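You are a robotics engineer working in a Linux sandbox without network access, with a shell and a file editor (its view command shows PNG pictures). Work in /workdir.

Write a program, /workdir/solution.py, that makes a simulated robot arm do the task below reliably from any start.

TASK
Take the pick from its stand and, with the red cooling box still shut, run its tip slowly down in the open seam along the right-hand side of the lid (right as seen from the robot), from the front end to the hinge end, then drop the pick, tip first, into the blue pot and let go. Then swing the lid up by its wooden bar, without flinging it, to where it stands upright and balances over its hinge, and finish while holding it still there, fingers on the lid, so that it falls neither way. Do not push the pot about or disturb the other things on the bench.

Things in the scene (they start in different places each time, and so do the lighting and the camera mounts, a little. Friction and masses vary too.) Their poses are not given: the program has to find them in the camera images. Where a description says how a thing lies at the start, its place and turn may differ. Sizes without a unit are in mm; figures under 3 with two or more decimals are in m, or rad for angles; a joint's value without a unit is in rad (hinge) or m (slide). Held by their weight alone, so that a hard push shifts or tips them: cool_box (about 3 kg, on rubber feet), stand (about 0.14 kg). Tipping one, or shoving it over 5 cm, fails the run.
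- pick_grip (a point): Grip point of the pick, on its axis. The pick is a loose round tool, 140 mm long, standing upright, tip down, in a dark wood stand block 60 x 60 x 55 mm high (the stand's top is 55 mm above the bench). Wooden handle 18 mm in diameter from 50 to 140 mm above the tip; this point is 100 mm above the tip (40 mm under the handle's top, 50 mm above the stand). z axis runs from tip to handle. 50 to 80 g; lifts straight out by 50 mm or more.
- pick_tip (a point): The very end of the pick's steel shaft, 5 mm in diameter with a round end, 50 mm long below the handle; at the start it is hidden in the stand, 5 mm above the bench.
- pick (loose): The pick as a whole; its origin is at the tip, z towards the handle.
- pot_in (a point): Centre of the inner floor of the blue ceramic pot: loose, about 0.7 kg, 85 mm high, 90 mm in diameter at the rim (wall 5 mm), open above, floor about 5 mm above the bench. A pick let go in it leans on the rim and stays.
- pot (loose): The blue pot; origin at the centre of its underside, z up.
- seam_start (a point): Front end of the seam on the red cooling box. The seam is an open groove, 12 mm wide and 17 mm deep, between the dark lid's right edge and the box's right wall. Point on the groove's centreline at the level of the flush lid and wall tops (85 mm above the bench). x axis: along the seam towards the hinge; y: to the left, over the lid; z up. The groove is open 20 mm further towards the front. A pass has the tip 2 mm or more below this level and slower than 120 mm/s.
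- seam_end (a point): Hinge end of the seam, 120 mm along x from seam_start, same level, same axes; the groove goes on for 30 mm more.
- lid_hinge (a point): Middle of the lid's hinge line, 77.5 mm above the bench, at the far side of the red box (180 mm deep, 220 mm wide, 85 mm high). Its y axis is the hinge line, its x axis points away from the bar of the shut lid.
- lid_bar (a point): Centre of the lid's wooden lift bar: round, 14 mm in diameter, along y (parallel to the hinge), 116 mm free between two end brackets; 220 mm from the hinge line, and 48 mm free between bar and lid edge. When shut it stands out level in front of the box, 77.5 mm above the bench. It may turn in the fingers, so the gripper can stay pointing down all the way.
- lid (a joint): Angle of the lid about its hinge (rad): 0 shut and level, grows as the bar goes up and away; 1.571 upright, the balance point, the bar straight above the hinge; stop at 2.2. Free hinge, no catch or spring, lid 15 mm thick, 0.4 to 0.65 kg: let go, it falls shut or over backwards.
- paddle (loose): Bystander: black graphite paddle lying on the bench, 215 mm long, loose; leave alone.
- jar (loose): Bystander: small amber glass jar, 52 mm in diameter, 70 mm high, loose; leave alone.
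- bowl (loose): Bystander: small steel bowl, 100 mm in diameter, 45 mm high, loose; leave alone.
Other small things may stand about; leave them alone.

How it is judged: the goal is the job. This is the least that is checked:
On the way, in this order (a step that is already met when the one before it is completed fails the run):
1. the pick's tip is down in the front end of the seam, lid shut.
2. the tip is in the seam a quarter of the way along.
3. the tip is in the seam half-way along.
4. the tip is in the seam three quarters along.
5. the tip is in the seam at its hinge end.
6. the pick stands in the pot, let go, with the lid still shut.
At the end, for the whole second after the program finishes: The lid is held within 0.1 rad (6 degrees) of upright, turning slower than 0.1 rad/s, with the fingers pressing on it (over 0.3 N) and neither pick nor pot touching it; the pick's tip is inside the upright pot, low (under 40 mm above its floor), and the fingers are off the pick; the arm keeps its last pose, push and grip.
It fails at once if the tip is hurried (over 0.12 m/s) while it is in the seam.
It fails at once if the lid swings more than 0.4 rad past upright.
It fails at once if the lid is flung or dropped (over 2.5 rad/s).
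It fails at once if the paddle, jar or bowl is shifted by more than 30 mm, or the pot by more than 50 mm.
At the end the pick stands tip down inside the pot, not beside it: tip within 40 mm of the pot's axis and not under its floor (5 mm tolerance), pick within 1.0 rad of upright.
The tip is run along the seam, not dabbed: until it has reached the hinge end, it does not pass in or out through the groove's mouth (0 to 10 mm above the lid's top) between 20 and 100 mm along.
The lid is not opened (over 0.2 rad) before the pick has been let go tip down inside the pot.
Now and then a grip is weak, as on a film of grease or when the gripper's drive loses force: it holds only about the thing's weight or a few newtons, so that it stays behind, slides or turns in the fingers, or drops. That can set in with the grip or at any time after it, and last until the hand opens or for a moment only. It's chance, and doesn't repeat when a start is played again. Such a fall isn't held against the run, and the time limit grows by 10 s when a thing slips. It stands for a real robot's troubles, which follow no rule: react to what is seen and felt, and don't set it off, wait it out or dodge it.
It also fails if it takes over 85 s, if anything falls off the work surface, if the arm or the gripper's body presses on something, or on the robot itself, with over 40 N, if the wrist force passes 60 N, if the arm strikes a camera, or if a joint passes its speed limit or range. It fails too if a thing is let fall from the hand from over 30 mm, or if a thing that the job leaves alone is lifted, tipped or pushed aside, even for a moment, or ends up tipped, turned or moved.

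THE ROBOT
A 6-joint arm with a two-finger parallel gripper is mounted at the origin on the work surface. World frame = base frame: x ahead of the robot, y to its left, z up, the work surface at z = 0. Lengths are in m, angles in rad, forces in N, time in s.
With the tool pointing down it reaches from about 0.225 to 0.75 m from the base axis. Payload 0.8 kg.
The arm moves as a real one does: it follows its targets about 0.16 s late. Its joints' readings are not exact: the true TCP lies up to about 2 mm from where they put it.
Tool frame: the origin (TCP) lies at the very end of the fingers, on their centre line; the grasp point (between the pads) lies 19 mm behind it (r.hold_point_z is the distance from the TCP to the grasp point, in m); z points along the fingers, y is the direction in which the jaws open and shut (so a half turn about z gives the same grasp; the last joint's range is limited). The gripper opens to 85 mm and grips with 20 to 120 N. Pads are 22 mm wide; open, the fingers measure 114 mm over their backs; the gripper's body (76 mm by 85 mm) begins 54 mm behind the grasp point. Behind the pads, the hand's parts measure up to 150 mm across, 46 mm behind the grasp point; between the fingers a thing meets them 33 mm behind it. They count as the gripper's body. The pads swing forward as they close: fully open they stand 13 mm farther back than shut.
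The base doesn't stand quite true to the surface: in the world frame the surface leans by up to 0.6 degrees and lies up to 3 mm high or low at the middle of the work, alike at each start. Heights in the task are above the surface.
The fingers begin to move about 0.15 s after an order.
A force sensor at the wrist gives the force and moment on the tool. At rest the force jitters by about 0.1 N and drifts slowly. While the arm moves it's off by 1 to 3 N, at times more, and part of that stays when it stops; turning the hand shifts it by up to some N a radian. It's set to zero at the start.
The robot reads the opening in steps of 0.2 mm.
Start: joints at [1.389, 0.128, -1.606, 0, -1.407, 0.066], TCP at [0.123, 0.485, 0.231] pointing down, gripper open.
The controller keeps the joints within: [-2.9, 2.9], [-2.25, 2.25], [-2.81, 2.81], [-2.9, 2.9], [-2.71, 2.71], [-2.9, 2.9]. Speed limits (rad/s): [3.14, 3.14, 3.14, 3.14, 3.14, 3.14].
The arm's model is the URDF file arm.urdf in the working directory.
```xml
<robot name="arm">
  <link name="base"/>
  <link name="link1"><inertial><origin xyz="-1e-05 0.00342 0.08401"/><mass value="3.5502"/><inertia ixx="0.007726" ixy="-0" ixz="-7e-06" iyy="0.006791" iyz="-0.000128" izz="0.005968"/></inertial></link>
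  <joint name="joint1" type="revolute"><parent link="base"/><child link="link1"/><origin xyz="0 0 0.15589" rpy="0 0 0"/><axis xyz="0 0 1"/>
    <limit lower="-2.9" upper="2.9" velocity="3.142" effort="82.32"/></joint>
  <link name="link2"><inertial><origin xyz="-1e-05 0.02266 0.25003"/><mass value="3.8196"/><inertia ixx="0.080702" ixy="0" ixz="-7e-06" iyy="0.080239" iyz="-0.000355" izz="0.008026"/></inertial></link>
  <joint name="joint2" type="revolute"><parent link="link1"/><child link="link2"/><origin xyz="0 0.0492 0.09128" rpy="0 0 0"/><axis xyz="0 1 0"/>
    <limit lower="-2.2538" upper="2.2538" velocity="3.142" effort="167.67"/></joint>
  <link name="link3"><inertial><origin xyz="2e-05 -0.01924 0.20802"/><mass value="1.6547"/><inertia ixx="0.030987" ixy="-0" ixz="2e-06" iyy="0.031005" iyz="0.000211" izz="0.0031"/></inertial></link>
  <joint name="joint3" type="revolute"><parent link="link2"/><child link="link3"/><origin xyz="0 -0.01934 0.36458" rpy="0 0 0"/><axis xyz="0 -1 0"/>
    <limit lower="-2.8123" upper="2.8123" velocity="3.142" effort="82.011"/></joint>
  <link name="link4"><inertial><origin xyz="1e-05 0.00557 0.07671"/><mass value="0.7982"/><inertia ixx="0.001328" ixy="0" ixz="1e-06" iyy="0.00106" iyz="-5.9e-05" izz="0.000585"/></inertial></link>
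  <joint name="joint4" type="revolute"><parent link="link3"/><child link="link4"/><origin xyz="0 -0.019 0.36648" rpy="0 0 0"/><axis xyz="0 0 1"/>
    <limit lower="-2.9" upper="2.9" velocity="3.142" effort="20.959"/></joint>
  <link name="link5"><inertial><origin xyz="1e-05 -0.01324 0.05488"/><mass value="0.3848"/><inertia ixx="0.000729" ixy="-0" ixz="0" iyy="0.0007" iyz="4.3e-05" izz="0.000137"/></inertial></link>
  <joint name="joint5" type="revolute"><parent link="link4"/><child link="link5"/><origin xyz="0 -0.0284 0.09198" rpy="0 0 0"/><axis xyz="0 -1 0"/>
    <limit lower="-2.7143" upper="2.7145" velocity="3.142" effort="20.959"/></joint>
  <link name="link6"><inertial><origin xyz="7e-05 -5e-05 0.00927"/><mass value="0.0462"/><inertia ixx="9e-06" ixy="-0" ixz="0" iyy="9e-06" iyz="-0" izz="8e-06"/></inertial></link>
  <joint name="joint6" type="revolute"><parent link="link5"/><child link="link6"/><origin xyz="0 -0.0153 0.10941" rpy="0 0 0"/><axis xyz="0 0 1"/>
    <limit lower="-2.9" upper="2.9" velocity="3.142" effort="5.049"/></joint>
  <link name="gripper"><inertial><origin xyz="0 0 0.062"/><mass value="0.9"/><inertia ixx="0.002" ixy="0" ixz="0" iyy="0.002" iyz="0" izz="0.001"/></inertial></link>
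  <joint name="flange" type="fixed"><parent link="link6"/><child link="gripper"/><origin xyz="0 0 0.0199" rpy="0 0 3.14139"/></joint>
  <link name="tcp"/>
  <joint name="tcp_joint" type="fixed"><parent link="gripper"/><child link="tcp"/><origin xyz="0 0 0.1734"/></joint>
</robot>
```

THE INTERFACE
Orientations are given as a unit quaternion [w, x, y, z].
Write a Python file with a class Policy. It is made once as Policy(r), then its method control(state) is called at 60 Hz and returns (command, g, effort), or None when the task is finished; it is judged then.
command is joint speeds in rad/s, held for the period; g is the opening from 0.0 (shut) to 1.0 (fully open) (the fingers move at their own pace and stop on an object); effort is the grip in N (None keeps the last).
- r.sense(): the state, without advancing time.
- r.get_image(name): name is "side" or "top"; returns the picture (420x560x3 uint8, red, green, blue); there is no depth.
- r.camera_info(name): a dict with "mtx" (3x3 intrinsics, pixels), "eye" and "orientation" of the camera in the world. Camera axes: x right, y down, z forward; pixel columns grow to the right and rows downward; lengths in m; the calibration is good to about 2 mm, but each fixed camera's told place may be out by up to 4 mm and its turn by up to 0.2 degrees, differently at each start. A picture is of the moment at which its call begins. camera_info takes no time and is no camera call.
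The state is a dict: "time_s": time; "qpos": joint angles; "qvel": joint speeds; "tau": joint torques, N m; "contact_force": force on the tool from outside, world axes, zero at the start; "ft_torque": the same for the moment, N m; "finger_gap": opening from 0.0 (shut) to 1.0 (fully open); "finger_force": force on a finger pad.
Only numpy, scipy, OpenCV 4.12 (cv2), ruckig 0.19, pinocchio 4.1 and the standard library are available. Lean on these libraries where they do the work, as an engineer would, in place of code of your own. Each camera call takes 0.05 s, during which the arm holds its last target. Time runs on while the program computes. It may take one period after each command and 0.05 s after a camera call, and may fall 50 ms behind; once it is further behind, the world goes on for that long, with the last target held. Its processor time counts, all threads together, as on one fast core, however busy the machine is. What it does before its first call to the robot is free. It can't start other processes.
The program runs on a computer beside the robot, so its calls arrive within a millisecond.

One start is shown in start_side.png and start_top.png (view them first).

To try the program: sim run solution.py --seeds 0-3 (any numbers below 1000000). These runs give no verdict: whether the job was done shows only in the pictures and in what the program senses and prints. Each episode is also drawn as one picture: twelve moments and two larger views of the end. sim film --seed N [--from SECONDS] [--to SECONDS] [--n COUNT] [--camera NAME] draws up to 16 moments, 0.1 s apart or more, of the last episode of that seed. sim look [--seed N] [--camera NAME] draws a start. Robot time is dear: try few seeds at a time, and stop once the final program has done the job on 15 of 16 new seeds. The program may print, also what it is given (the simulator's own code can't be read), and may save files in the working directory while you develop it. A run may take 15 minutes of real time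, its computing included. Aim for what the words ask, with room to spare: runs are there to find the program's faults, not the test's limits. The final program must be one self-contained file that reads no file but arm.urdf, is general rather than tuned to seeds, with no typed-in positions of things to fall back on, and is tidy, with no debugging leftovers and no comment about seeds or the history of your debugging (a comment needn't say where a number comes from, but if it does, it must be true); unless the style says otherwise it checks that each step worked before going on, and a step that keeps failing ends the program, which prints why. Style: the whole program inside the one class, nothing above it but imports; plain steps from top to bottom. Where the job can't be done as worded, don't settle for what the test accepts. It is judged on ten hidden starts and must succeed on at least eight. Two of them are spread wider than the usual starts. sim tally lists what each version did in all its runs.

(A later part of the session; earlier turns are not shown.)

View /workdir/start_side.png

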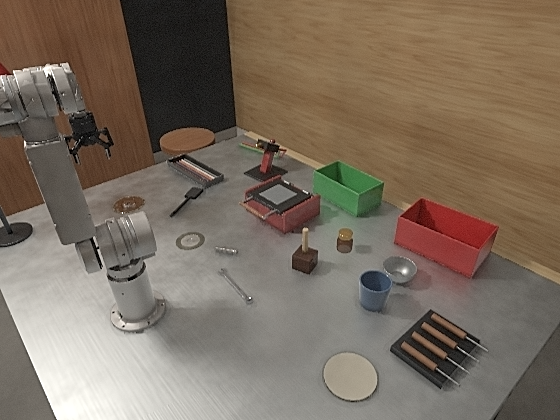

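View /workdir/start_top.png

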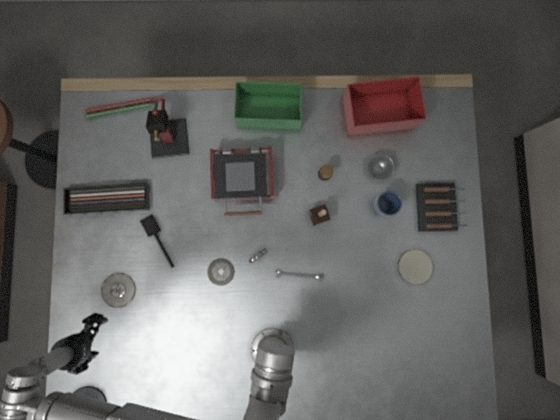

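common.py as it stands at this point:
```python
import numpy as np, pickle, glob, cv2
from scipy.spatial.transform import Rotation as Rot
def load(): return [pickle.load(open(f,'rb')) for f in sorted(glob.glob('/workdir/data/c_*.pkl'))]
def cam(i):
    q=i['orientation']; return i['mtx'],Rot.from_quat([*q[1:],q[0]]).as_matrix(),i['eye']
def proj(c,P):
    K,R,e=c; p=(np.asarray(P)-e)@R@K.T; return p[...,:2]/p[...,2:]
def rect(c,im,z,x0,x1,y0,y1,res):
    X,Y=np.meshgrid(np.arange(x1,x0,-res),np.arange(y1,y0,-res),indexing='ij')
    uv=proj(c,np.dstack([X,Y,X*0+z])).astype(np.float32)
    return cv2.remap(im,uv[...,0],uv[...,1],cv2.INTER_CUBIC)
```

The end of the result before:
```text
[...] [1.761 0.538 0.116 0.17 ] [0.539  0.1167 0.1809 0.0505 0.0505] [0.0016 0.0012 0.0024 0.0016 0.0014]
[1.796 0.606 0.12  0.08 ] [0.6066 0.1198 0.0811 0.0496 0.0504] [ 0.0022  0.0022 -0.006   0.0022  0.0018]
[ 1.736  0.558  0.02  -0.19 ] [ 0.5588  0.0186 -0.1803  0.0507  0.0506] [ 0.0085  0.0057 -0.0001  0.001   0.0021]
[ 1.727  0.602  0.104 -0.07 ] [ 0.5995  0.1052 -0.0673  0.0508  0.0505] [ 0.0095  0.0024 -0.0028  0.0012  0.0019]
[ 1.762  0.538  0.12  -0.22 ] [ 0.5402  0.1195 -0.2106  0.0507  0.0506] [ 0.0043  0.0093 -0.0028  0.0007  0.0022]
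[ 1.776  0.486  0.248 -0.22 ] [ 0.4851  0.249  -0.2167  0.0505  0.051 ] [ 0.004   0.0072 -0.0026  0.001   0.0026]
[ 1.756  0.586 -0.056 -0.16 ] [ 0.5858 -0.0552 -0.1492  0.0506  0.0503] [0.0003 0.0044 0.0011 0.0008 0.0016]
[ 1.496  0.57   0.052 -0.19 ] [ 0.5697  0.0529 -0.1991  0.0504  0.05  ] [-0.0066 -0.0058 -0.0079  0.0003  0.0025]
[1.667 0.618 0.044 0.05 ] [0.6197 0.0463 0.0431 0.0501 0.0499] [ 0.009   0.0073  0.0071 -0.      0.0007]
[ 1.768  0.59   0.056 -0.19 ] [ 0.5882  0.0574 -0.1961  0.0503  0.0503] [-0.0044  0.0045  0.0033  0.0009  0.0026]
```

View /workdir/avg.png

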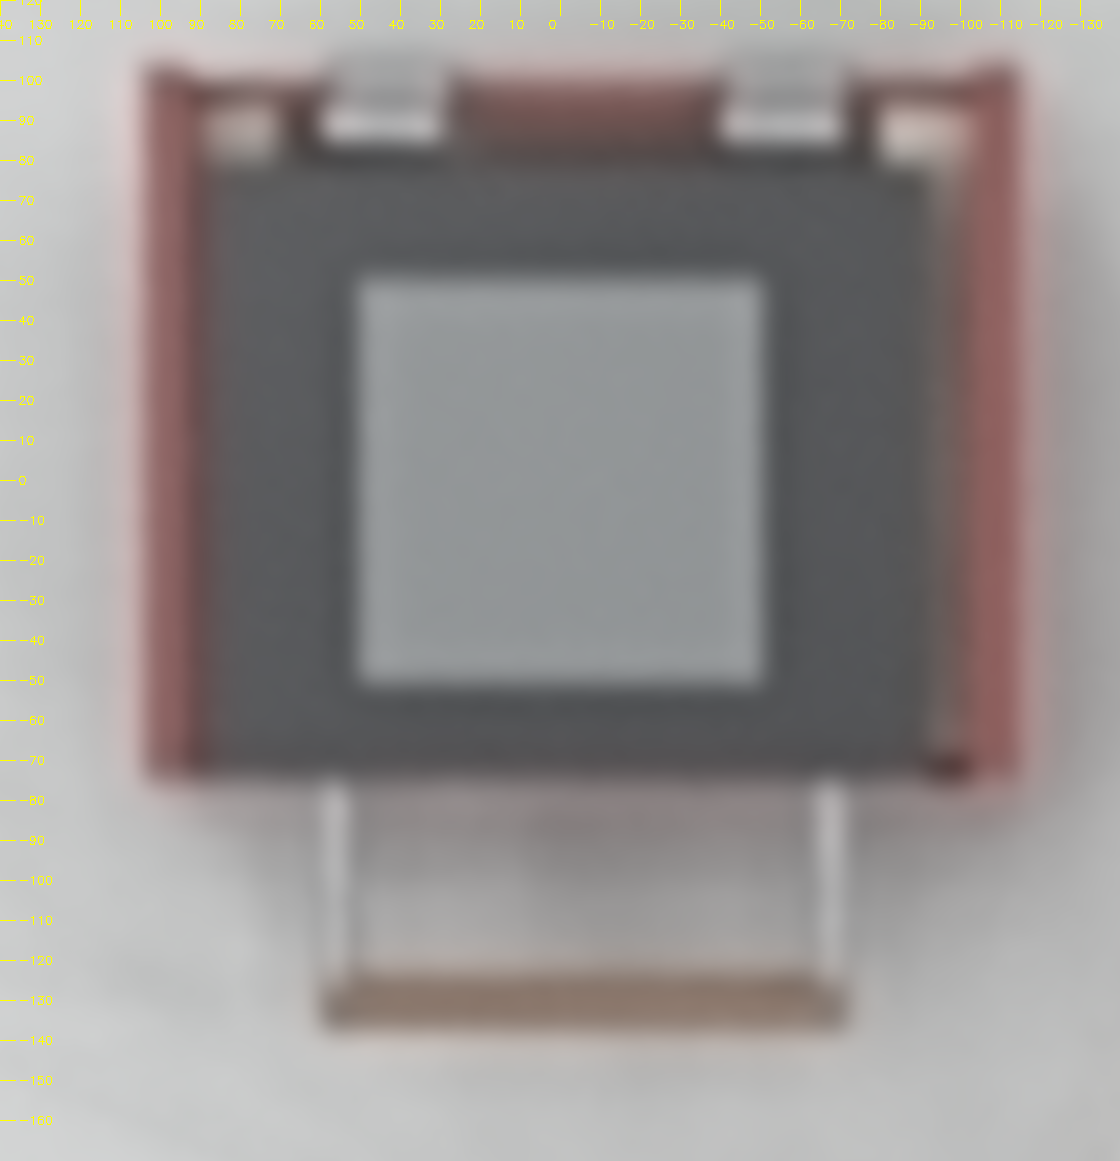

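```bash
cd /workdir; cat > vis.py <<'E'
import cv2
import numpy as np
from scipy.optimize import least_squares, minimize
from scipy.ndimage import map_coordinates, maximum_filter
from scipy.spatial.transform import Rotation
class V:
    BOX_TOP=.085
    def __init__(self,r): self.r=r
    def look(self, frames=3):
        """Both cameras' pictures, averaged against noise, as white-balanced log colours."""
        views = []
        for name in ("top", "side"):
            info = self.r.camera_info(name)
            image = np.mean([self.r.get_image(name) for _ in range(frames)], axis=0)
            log = np.log(image + 10).astype(np.float32)
            chroma = log - log.mean(axis=2, keepdims=True)
            turn = Rotation.from_quat(np.roll(info["orientation"], -1)).as_matrix()
            view = dict(eye=np.array(info["eye"]), matrix=turn @ np.array(info["mtx"]).T, log=chroma)
            bench = self.sample(view, chroma, self.grid(0.02, 0.0))
            view["log"] = log - np.median(bench, axis=(0, 1))
            views.append(view)
        return views

    @staticmethod
    def grid(step, z):
        """Points over the part of the bench that the arm can work on."""
        x, y = np.meshgrid(np.arange(0.1, 0.85, step), np.arange(-0.7, 0.6, step), indexing="ij")
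        return np.dstack([x, y, np.full_like(x, z)])

    @staticmethod
    def project(view, points):
        p = (points - view["eye"]) @ view["matrix"]
        return p[..., :2] / p[..., 2:]

    @staticmethod
    def pixels(image, uv):
        uv = uv.astype(np.float32)
        flat = uv if uv.ndim == 3 else uv.reshape(1, -1, 2)
        out = cv2.remap(image, flat, None, cv2.INTER_LINEAR, borderMode=cv2.BORDER_REPLICATE)
        return out.reshape(uv.shape[:-1] + image.shape[2:])

    def sample(self, view, image, points):
        return self.pixels(image, self.project(view, points))

    @staticmethod
    def yaw(angle):
        c, s = np.cos(angle), np.sin(angle)
        return np.array([[c, -s, 0], [s, c, 0], [0, 0, 1]])

    @staticmethod
    def ring(radius, z, sides, phase=0.0):
        """The edges of a level regular polygon, as pairs of end points."""
        a = phase + np.linspace(0, 2 * np.pi, sides + 1)
        p = np.column_stack([radius * np.cos(a), radius * np.sin(a), np.full_like(a, z)])
        return [(p[i], p[i + 1]) for i in range(sides)]

    @staticmethod
    def flanks(view, pose, low, high):
        """The two outline edges of an upright cone, given as (radius, z) at either end."""
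        ray = np.r_[pose[:2] - view["eye"][:2], 0]
        side = V.yaw(np.pi / 2 - pose[2]) @ ray / np.linalg.norm(ray)
        return [(s * low[0] * side + [0, 0, low[1]], s * high[0] * side + [0, 0, high[1]]) for s in (-1, 1)]

    def box_edges(self, view, pose):
        return self.ring(0.05 * 2 ** 0.5, self.BOX_TOP, 4, np.pi / 4)

    def pot_edges(self, view, pose):
        return self.ring(0.044, 0.085, 16) + self.flanks(view, pose, (0.037, 0.01), (0.044, 0.075))

    def stand_edges(self, view, pose):
        top = self.ring(0.03 * 2 ** 0.5, 0.055, 4, np.pi / 4)
        eye = self.yaw(-pose[2]) @ (view["eye"] - [pose[0], pose[1], 0])
        drop = np.array([0, 0, 0.055])
        facing = [(a, b) for a, b in top if (eye - a)[:2] @ (a + b)[:2] > 0.004]
        edges = top + [(a - drop, b - drop) for a, b in facing]
        edges += [(p, p - drop) for edge in facing for p in edge]
        handle = self.flanks(view, pose, (0.009, 0.065), (0.009, 0.14))
        return edges + 2 * handle

    def fit_edges(self, view, model, pose):
        """Slide and turn a wire model to where its edges lie on the picture's; gives (pose, contrast)."""
        share = np.linspace(0.1, 0.9, 9)[:, None, None]
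        for reach in (1.6, 0.8):
            edges = np.array(model(view, pose))

            def cost(p):
                ends = self.project(view, edges @ self.yaw(p[2]).T + [p[0], p[1], 0])
                along = ends[:, 1] - ends[:, 0]
                length = np.linalg.norm(along, axis=1)
                normal = along[:, ::-1] * [1, -1] / length[:, None] * reach
                uv = ends[:, 0] + share * along
                step = self.pixels(view["log"], uv + normal) - self.pixels(view["log"], uv - normal)
                grey = step.mean(axis=2, keepdims=True)
                contrast = np.linalg.norm(grey + 2 * (step - grey), axis=2)
                return -np.average(np.sqrt(contrast + 0.02).mean(axis=0), weights=length)

            simplex = pose + np.vstack([np.zeros(3), np.diag([0.003, 0.003, 0.05]) * reach])
            best = minimize(cost, pose, method="Nelder-Mead",
                            options=dict(initial_simplex=simplex, xatol=3e-4, fatol=1e-3, maxfev=90))
            pose = best.x
        return pose, -best.fun

    def triangulate(self, views, poses, z):
        """The place that best suits both cameras' fits, with the bench's height loosely held."""
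        def misfit(p):
            rays = [np.r_[pose[:2], z] - view["eye"] for view, pose in zip(views, poses)]
            off = [np.cross(p - view["eye"], ray / np.linalg.norm(ray)) for view, ray in zip(views, rays)]
            return np.r_[off[0], off[1], p[2] - z]
        return least_squares(misfit, np.r_[poses[0][:2], z]).x - [0, 0, z]

    @staticmethod
    def peaks(score, points, count):
        i, j = np.nonzero(score == maximum_filter(score, 9))
        order = np.argsort(-score[i, j])[:count]
        return [(points[i[k], j[k], :2], score[i[k], j[k]]) for k in order]

    def find_box(self, views):
        """The box, by the pale plate on its dark lid between two red walls; gives (origin, yaw)."""
        step = 0.005
        points = self.grid(step, self.BOX_TOP)
        flat = self.sample(views[0], views[0]["log"], points)
        grey, red = flat.mean(axis=2), flat[..., 0] - flat[..., 1]
        x, y = np.meshgrid(*2 * [np.arange(-28, 29) * step], indexing="ij")
        best = (-1, None)
        for angle in np.arange(-0.9, 0.91, 0.06):
            u, v = x * np.cos(angle) + y * np.sin(angle), y * np.cos(angle) - x * np.sin(angle)
            plate = np.maximum(abs(u), abs(v)) < 0.05
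            lid = (abs(u) < 0.07) & (abs(v) < 0.08)
            walls = abs(v + 0.005) > 0.098
            top = (abs(u) < 0.07) & (abs(v + 0.005) < 0.11)
            score = sum(cv2.matchTemplate(image, np.float32(shape), cv2.TM_CCOEFF_NORMED, mask=np.float32(mask))
                        for image, shape, mask in ((grey, plate, lid), (red, walls, top)))
            score = np.nan_to_num(score, posinf=0, neginf=0)
            i, j = np.unravel_index(score.argmax(), score.shape)
            if score[i, j] > best[0]:
                best = (score[i, j], np.r_[points[i + 28, j + 28, :2], angle])
        top, c0 = self.fit_edges(views[0], self.box_edges, best[1])
        side, c1 = self.fit_near(views[1], self.box_edges, top)
        self.dbg=(best[0],c0,c1,top,side)
        return self.triangulate(views, [top, side], self.BOX_TOP), (top[2] + side[2]) / 2

    def fit_near(self, view, model, pose):
        """fit_edges from a few starts along the line of sight, to span the cameras' disagreement."""
        ray = np.r_[pose[:2] - view["eye"][:2], 0]
        fits = [self.fit_edges(view, model, pose + d * ray / np.linalg.norm(ray)) for d in (-0.007, 0, 0.007)]
        return max(fits, key=lambda fit: fit[1])

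    def colour_map(self, views, colour, radius, heights):
        """For every place on the bench: how much of a colour each camera sees in a column standing there."""
        maps = []
        for view in views:
            image = colour(*cv2.split(view["log"]))
            layers = [self.sample(view, image, self.grid(0.005, z)) for z in heights]
            maps.append(cv2.blur(np.mean(layers, axis=0), (int(radius / 0.0025) | 1,) * 2))
        return maps

    def find_pot(self, views):
        top, side = self.colour_map(views, lambda r, g, b: np.clip(b - r, 0, 0.4), 0.03, (0.03, 0.055, 0.08))
        (place, blue), second = self.peaks(top + side, self.grid(0.005, 0), 2)
        top, c0 = self.fit_edges(views[0], self.pot_edges, np.r_[place, 0])
        side, c1 = self.fit_near(views[1], self.pot_edges, top)
        self.dbg=(blue,second[1],c0,c1,top,side)
        return self.triangulate(views, [top, side], 0.085)

    def find_stand(self, views):
        def wood(r, g, b):
            return np.clip(np.minimum(r - b, 4 * (g - b) + 0.05), 0, 0.25)
        block = self.colour_map(views, wood, 0.022, (0.02, 0.035, 0.05))
        handle = self.colour_map(views, wood, 0.005, (0.08, 0.10, 0.12, 0.135))
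        found = []
        for place, brown in self.peaks(sum(block) + 0.5 * sum(handle), self.grid(0.005, 0), 6):
            top, c0 = max((self.fit_edges(views[0], self.stand_edges, np.r_[place, a]) for a in (0, 0.5, 1.0)),
                          key=lambda fit: fit[1])
            side, c1 = self.fit_near(views[1], self.stand_edges, top)
            found.append((brown + c0 + c1, brown,c0,c1,top, side))
        found.sort(key=lambda f:-f[0])
        top,side=found[0][-2:]
        self.dbg=(np.array(found[0][:4]),np.array(found[1][:4]),top,side)
        return self.triangulate(views, [top, side], 0.08)
E
cat > t2.py <<'E'
from common import *
from vis import V
import time
np.set_printoptions(precision=3,suppress=True,linewidth=200)
cv2.setNumThreads(1)
class R:
    def __init__(s,d): s.d=d; s.k=0
    def camera_info(s,n): return s.d[n+'_info']
    def get_image(s,n): s.k+=1; return s.d[n][s.k%6]
rows=[]
for k,d in enumerate(load()):
    v=V(R(d)); t=time.time(); views=v.look(); tiles=[]; out=[]
    for f,m in((v.find_box,v.box_edges),(v.find_pot,v.pot_edges),(v.find_stand,v.stand_edges)):
        p=f(views); g=v.dbg; print(k,f.__name__,'%.2f'%(time.time()-t),*[np.round(a,2) for a in g[:-2]],g[-2],(g[-1]-g[-2])*1000)
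        for view,n,pose in zip(views,('top','side'),g[-2:]):
            im=np.mean(d[n],0).astype(np.uint8)[...,::-1]; c=v.project(view,np.r_[pose[:2],.07]).astype(int)-28
            t_=cv2.resize(im[c[1]:c[1]+56,c[0]:c[0]+56],None,fx=3,fy=3,interpolation=cv2.INTER_CUBIC)
            for e in v.project(view,np.array(m(view,pose))@v.yaw(pose[2]).T+[*pose[:2],0]):
                e=(((e-c+.5)*3-.5)*16).astype(int); cv2.line(t_,tuple(e[0]),tuple(e[1]),(0,255,0),1,cv2.LINE_AA,4)
            tiles.append(t_)
    rows.append(np.hstack(tiles))
cv2.imwrite('fit.png',np.vstack([np.hstack(rows[i:i+2]) for i in range(0,24,2)]))
E
python3 t2.py | sort -s -k2,2
```

View /workdir/fit.png

```text
0 find_box 1.08 1.79 0.89 1.52 [ 0.601  0.026 -0.238] [ -3.175  -1.97  -20.274]
1 find_box 0.96 1.81 0.77 1.25 [0.594 0.111 0.227] [ 2.266 -3.669 -0.096]
2 find_box 0.93 1.75 0.88 1.46 [ 0.622  0.137 -0.248] [ 6.007 11.596 -5.862]
3 find_box 0.86 1.69 0.86 1.01 [ 0.57   0.097 -0.212] [ 9.59   8.696 -3.65 ]
4 find_box 0.94 1.77 0.87 1.24 [ 0.586  0.072 -0.209] [ 1.261 -0.376  3.174]
5 find_box 0.84 1.69 0.78 0.69 [ 0.482  0.217 -0.2  ] [ 4.205  6.438 -4.336]
6 find_box 0.88 1.82 0.8 1.34 [ 0.565  0.087 -0.06 ] [ 5.99  10.83   4.761]
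7 find_box 0.89 1.76 0.85 1.35 [0.535 0.169 0.14 ] [ 1.16   0.507 39.111]
8 find_box 0.88 1.8 0.82 1.26 [ 0.507  0.207 -0.139] [1.909 9.52  3.965]
9 find_box 1.02 1.72 0.88 1.43 [0.613 0.058 0.05 ] [ -8.308   2.113 -17.499]
10 find_box 0.79 1.82 0.77 1.22 [ 0.526  0.136 -0.121] [ 7.614 10.49  -6.028]
11 find_box 0.83 1.75 0.81 1.17 [ 0.594  0.033 -0.226] [11.221 10.367  0.618]
12 find_box 0.81 1.74 0.87 1.26 [ 0.543  0.13  -0.15 ] [  1.539   4.269 -11.477]
13 find_box 0.90 1.63 0.65 1.06 [ 0.555  0.056 -0.117] [-5.081 -3.307 -8.756]
14 find_box 0.84 1.77 0.83 1.28 [0.539 0.117 0.179] [ 2.013  0.675 12.302]
15 find_box 0.84 1.81 0.65 1.39 [0.607 0.12  0.078] [ 1.622  3.806 20.819]
16 find_box 0.98 1.75 0.88 1.5 [ 0.558  0.019 -0.175] [9.188 5.622 5.566]
17 find_box 1.00 1.77 0.83 1.44 [ 0.6    0.105 -0.071] [  8.981   2.412 -10.357]
18 find_box 1.06 1.79 0.82 1.21 [ 0.54   0.12  -0.208] [4.596 9.14  7.182]
19 find_box 0.99 1.79 0.77 1.27 [ 0.485  0.25  -0.218] [  4.546   6.433 -27.175]
20 find_box 0.80 1.79 0.79 1.31 [ 0.586 -0.055 -0.158] [-0.077  4.456 24.333]
21 find_box 0.83 1.48 0.55 0.91 [ 0.568  0.052 -0.199] [-5.875 -4.245  9.537]
22 find_box 0.85 1.71 0.67 0.54 [0.619 0.046 0.036] [  9.296   8.566 -10.463]
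23 find_box 0.81 1.77 0.7 1.3 [ 0.587  0.058 -0.187] [-3.802  3.869 -0.58 ]
0 find_pot 1.34 0.68 0.16 0.82 0.94 [ 0.513 -0.242 -0.019] [ -2.24    2.862 263.507]
1 find_pot 1.23 0.64 0.21 0.73 0.76 [ 0.473 -0.214  0.193] [  3.15   -7.725 525.46 ]
2 find_pot 1.21 0.69 0.16 0.73 0.79 [ 0.419 -0.188  0.135] [   2.254   10.487 -485.289]
3 find_pot 1.14 0.67 0.09 0.66 0.88 [ 0.576 -0.172  0.082] [   9.806   12.025 -121.42 ]
4 find_pot 1.22 0.66 0.22 0.83 0.71 [ 0.434 -0.264 -0.022] [  1.335  -4.751 540.156]
5 find_pot 1.12 0.61 0.13 0.74 1.43 [ 0.554 -0.182  0.11 ] [  1.564   1.236 -92.44 ]
6 find_pot 1.17 0.54 0.21 0.72 0.94 [ 0.466 -0.114  0.165] [  4.871  11.119 142.535]
7 find_pot 1.18 0.66 0.17 0.88 0.76 [ 0.405 -0.382 -0.291] [ -0.539  -1.23  464.758]
8 find_pot 1.17 0.41 0.07 0.74 0.97 [ 0.399 -0.43   0.029] [  0.473   4.139 102.772]
9 find_pot 1.31 0.67 0.19 0.79 0.73 [ 0.37  -0.229  0.055] [ -7.265   5.997 330.605]
10 find_pot 1.03 0.41 0.13 0.8 0.7 [ 0.434 -0.249  0.09 ] [   7.679    6.272 -404.853]
11 find_pot 1.10 0.68 0.19 0.73 0.69 [ 0.589 -0.378 -0.05 ] [  10.054    1.155 -343.147]
12 find_pot 1.10 0.65 0.15 0.85 0.83 [ 0.385 -0.159 -0.026] [  0.829  -0.328 712.908]
13 find_pot 1.19 0.6 0.11 0.73 0.82 [ 0.507 -0.458  0.051] [ -1.843  -2.279 156.564]
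14 find_pot 1.15 0.62 0.1 0.91 1.0 [ 0.506 -0.244  0.131] [  5.876  -0.629 894.926]
15 find_pot 1.13 0.45 0.13 0.77 0.8 [ 0.418 -0.327  0.249] [ -0.739   1.406 448.019]
16 find_pot 1.21 0.63 0.15 0.84 0.82 [ 0.531 -0.227  0.076] [  9.186   2.639 374.164]
17 find_pot 1.29 0.6 0.12 0.69 0.8 [ 0.559 -0.426  0.012] [  9.224   2.783 358.47 ]
18 find_pot 1.35 0.63 0.15 0.84 0.79 [ 0.531 -0.148  0.067] [   4.703    3.194 -245.57 ]
19 find_pot 1.27 0.59 0.12 1.01 0.84 [ 0.459 -0.443 -0.194] [  1.559  -2.381 231.473]
20 find_pot 1.08 0.51 0.21 0.61 0.71 [ 0.539 -0.329  0.164] [   1.053    4.062 -459.288]
21 find_pot 1.09 0.7 0.09 0.68 1.39 [ 0.531 -0.414  0.131] [ -7.688  -8.087 389.462]
22 find_pot 1.11 0.37 0.04 0.76 0.85 [ 0.399 -0.454 -0.134] [ 3.433  1.262 -4.652]
23 find_pot 1.10 0.65 0.11 0.95 0.88 [ 0.477 -0.312  0.304] [ -0.09    3.039 204.475]
0 find_stand 3.28 [2.65 0.73 0.85 1.06] [1.73 0.54 0.56 0.63] [ 0.439 -0.441  0.272] [-2.34  -1.73  -4.447]
1 find_stand 3.46 [2.41 0.69 0.75 0.97] [1.63 0.48 0.62 0.54] [ 0.471 -0.475 -0.085] [-1.575 -8.206  0.404]
2 find_stand 3.02 [2.67 0.74 0.8  1.13] [1.78 0.54 0.63 0.61] [ 0.527 -0.333  1.509] [  3.664   2.954 -65.085]
3 find_stand 3.10 [2.69 0.74 0.75 1.2 ] [1.97 0.57 0.66 0.74] [ 0.378 -0.272  1.334] [  5.92    3.208 -21.11 ]
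4 find_stand 3.20 [2.31 0.7  0.84 0.76] [1.91 0.57 0.7  0.65] [ 0.524 -0.114  1.535] [  0.056  -3.309 -38.712]
5 find_stand 3.04 [2.74 0.73 0.76 1.24] [1.82 0.55 0.58 0.7 ] [ 0.378 -0.441  0.164] [ 1.713  4.104 -4.192]
6 find_stand 3.12 [2.14 0.61 0.71 0.82] [1.94 0.57 0.61 0.76] [ 0.434 -0.406  0.054] [ 2.451  6.096 -3.753]
7 find_stand 3.07 [2.35 0.74 0.79 0.83] [1.77 0.55 0.71 0.51] [ 0.421 -0.263  1.038] [  0.155  -2.727 -56.07 ]
8 find_stand 3.12 [2.28 0.52 0.79 0.97] [1.87 0.44 0.69 0.74] [ 0.469 -0.259  1.368] [-0.096  5.521 16.886]
9 find_stand 3.10 [2.38 0.72 0.75 0.91] [1.64 0.48 0.55 0.61] [ 0.449 -0.32   1.296] [ -7.952  -0.135 -65.66 ]
10 find_stand 2.86 [2.24 0.64 0.77 0.83] [1.75 0.57 0.62 0.56] [ 0.454 -0.389  1.068] [  5.798   3.109 -36.096]
11 find_stand 2.98 [2.11 0.71 0.7  0.7 ] [1.73 0.53 0.69 0.51] [ 0.448 -0.247  0.772] [ 7.846  6.286 -0.201]
12 find_stand 2.98 [2.18 0.67 0.69 0.82] [1.65 0.63 0.49 0.52] [ 0.53  -0.283  1.049] [ 1.265 -2.591 38.18 ]
13 find_stand 3.11 [2.38 0.72 0.72 0.95] [1.67 0.5  0.5  0.67] [ 0.471 -0.136  1.221] [-6.805 -4.335  8.97 ]
14 find_stand 3.06 [2.14 0.66 0.76 0.72] [1.85 0.54 0.62 0.69] [ 0.597 -0.149  0.782] [  1.243  -3.795 -70.702]
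15 find_stand 2.91 [2.14 0.54 0.71 0.89] [1.6  0.59 0.43 0.57] [ 0.521 -0.169  0.266] [ 1.906 -3.034 17.612]
16 find_stand 2.96 [2.57 0.72 0.9  0.95] [1.7  0.63 0.45 0.62] [ 0.424 -0.31   1.806] [5.753 0.999 5.821]
17 find_stand 3.25 [2.12 0.73 0.6  0.8 ] [1.76 0.47 0.63 0.66] [ 0.58  -0.205  1.64 ] [  4.442   1.613 -61.932]
18 find_stand 3.36 [2.26 0.73 0.65 0.88] [1.93 0.62 0.68 0.63] [ 0.363 -0.342  0.357] [ 1.44   2.171 13.154]
19 find_stand 3.18 [2.46 0.7  0.84 0.91] [1.68 0.48 0.48 0.71] [ 0.381 -0.279  1.647] [ 0.999 -1.582 -2.984]
20 find_stand 2.96 [1.91 0.53 0.57 0.81] [1.61 0.62 0.43 0.56] [ 0.429 -0.372  0.265] [1.116 2.8   0.731]
21 find_stand 3.04 [2.85 0.68 0.79 1.38] [1.84 0.48 0.65 0.7 ] [ 0.554 -0.188 -0.337] [ -7.715  -5.214 -15.357]
22 find_stand 2.95 [1.9  0.48 0.73 0.69] [1.59 0.51 0.6  0.48] [ 0.471 -0.118 -0.438] [  5.355   2.86  -25.876]
23 find_stand 2.94 [2.42 0.67 0.84 0.91] [1.84 0.43 0.63 0.78] [ 0.6   -0.165  0.089] [-2.074  1.256 48.496]
```

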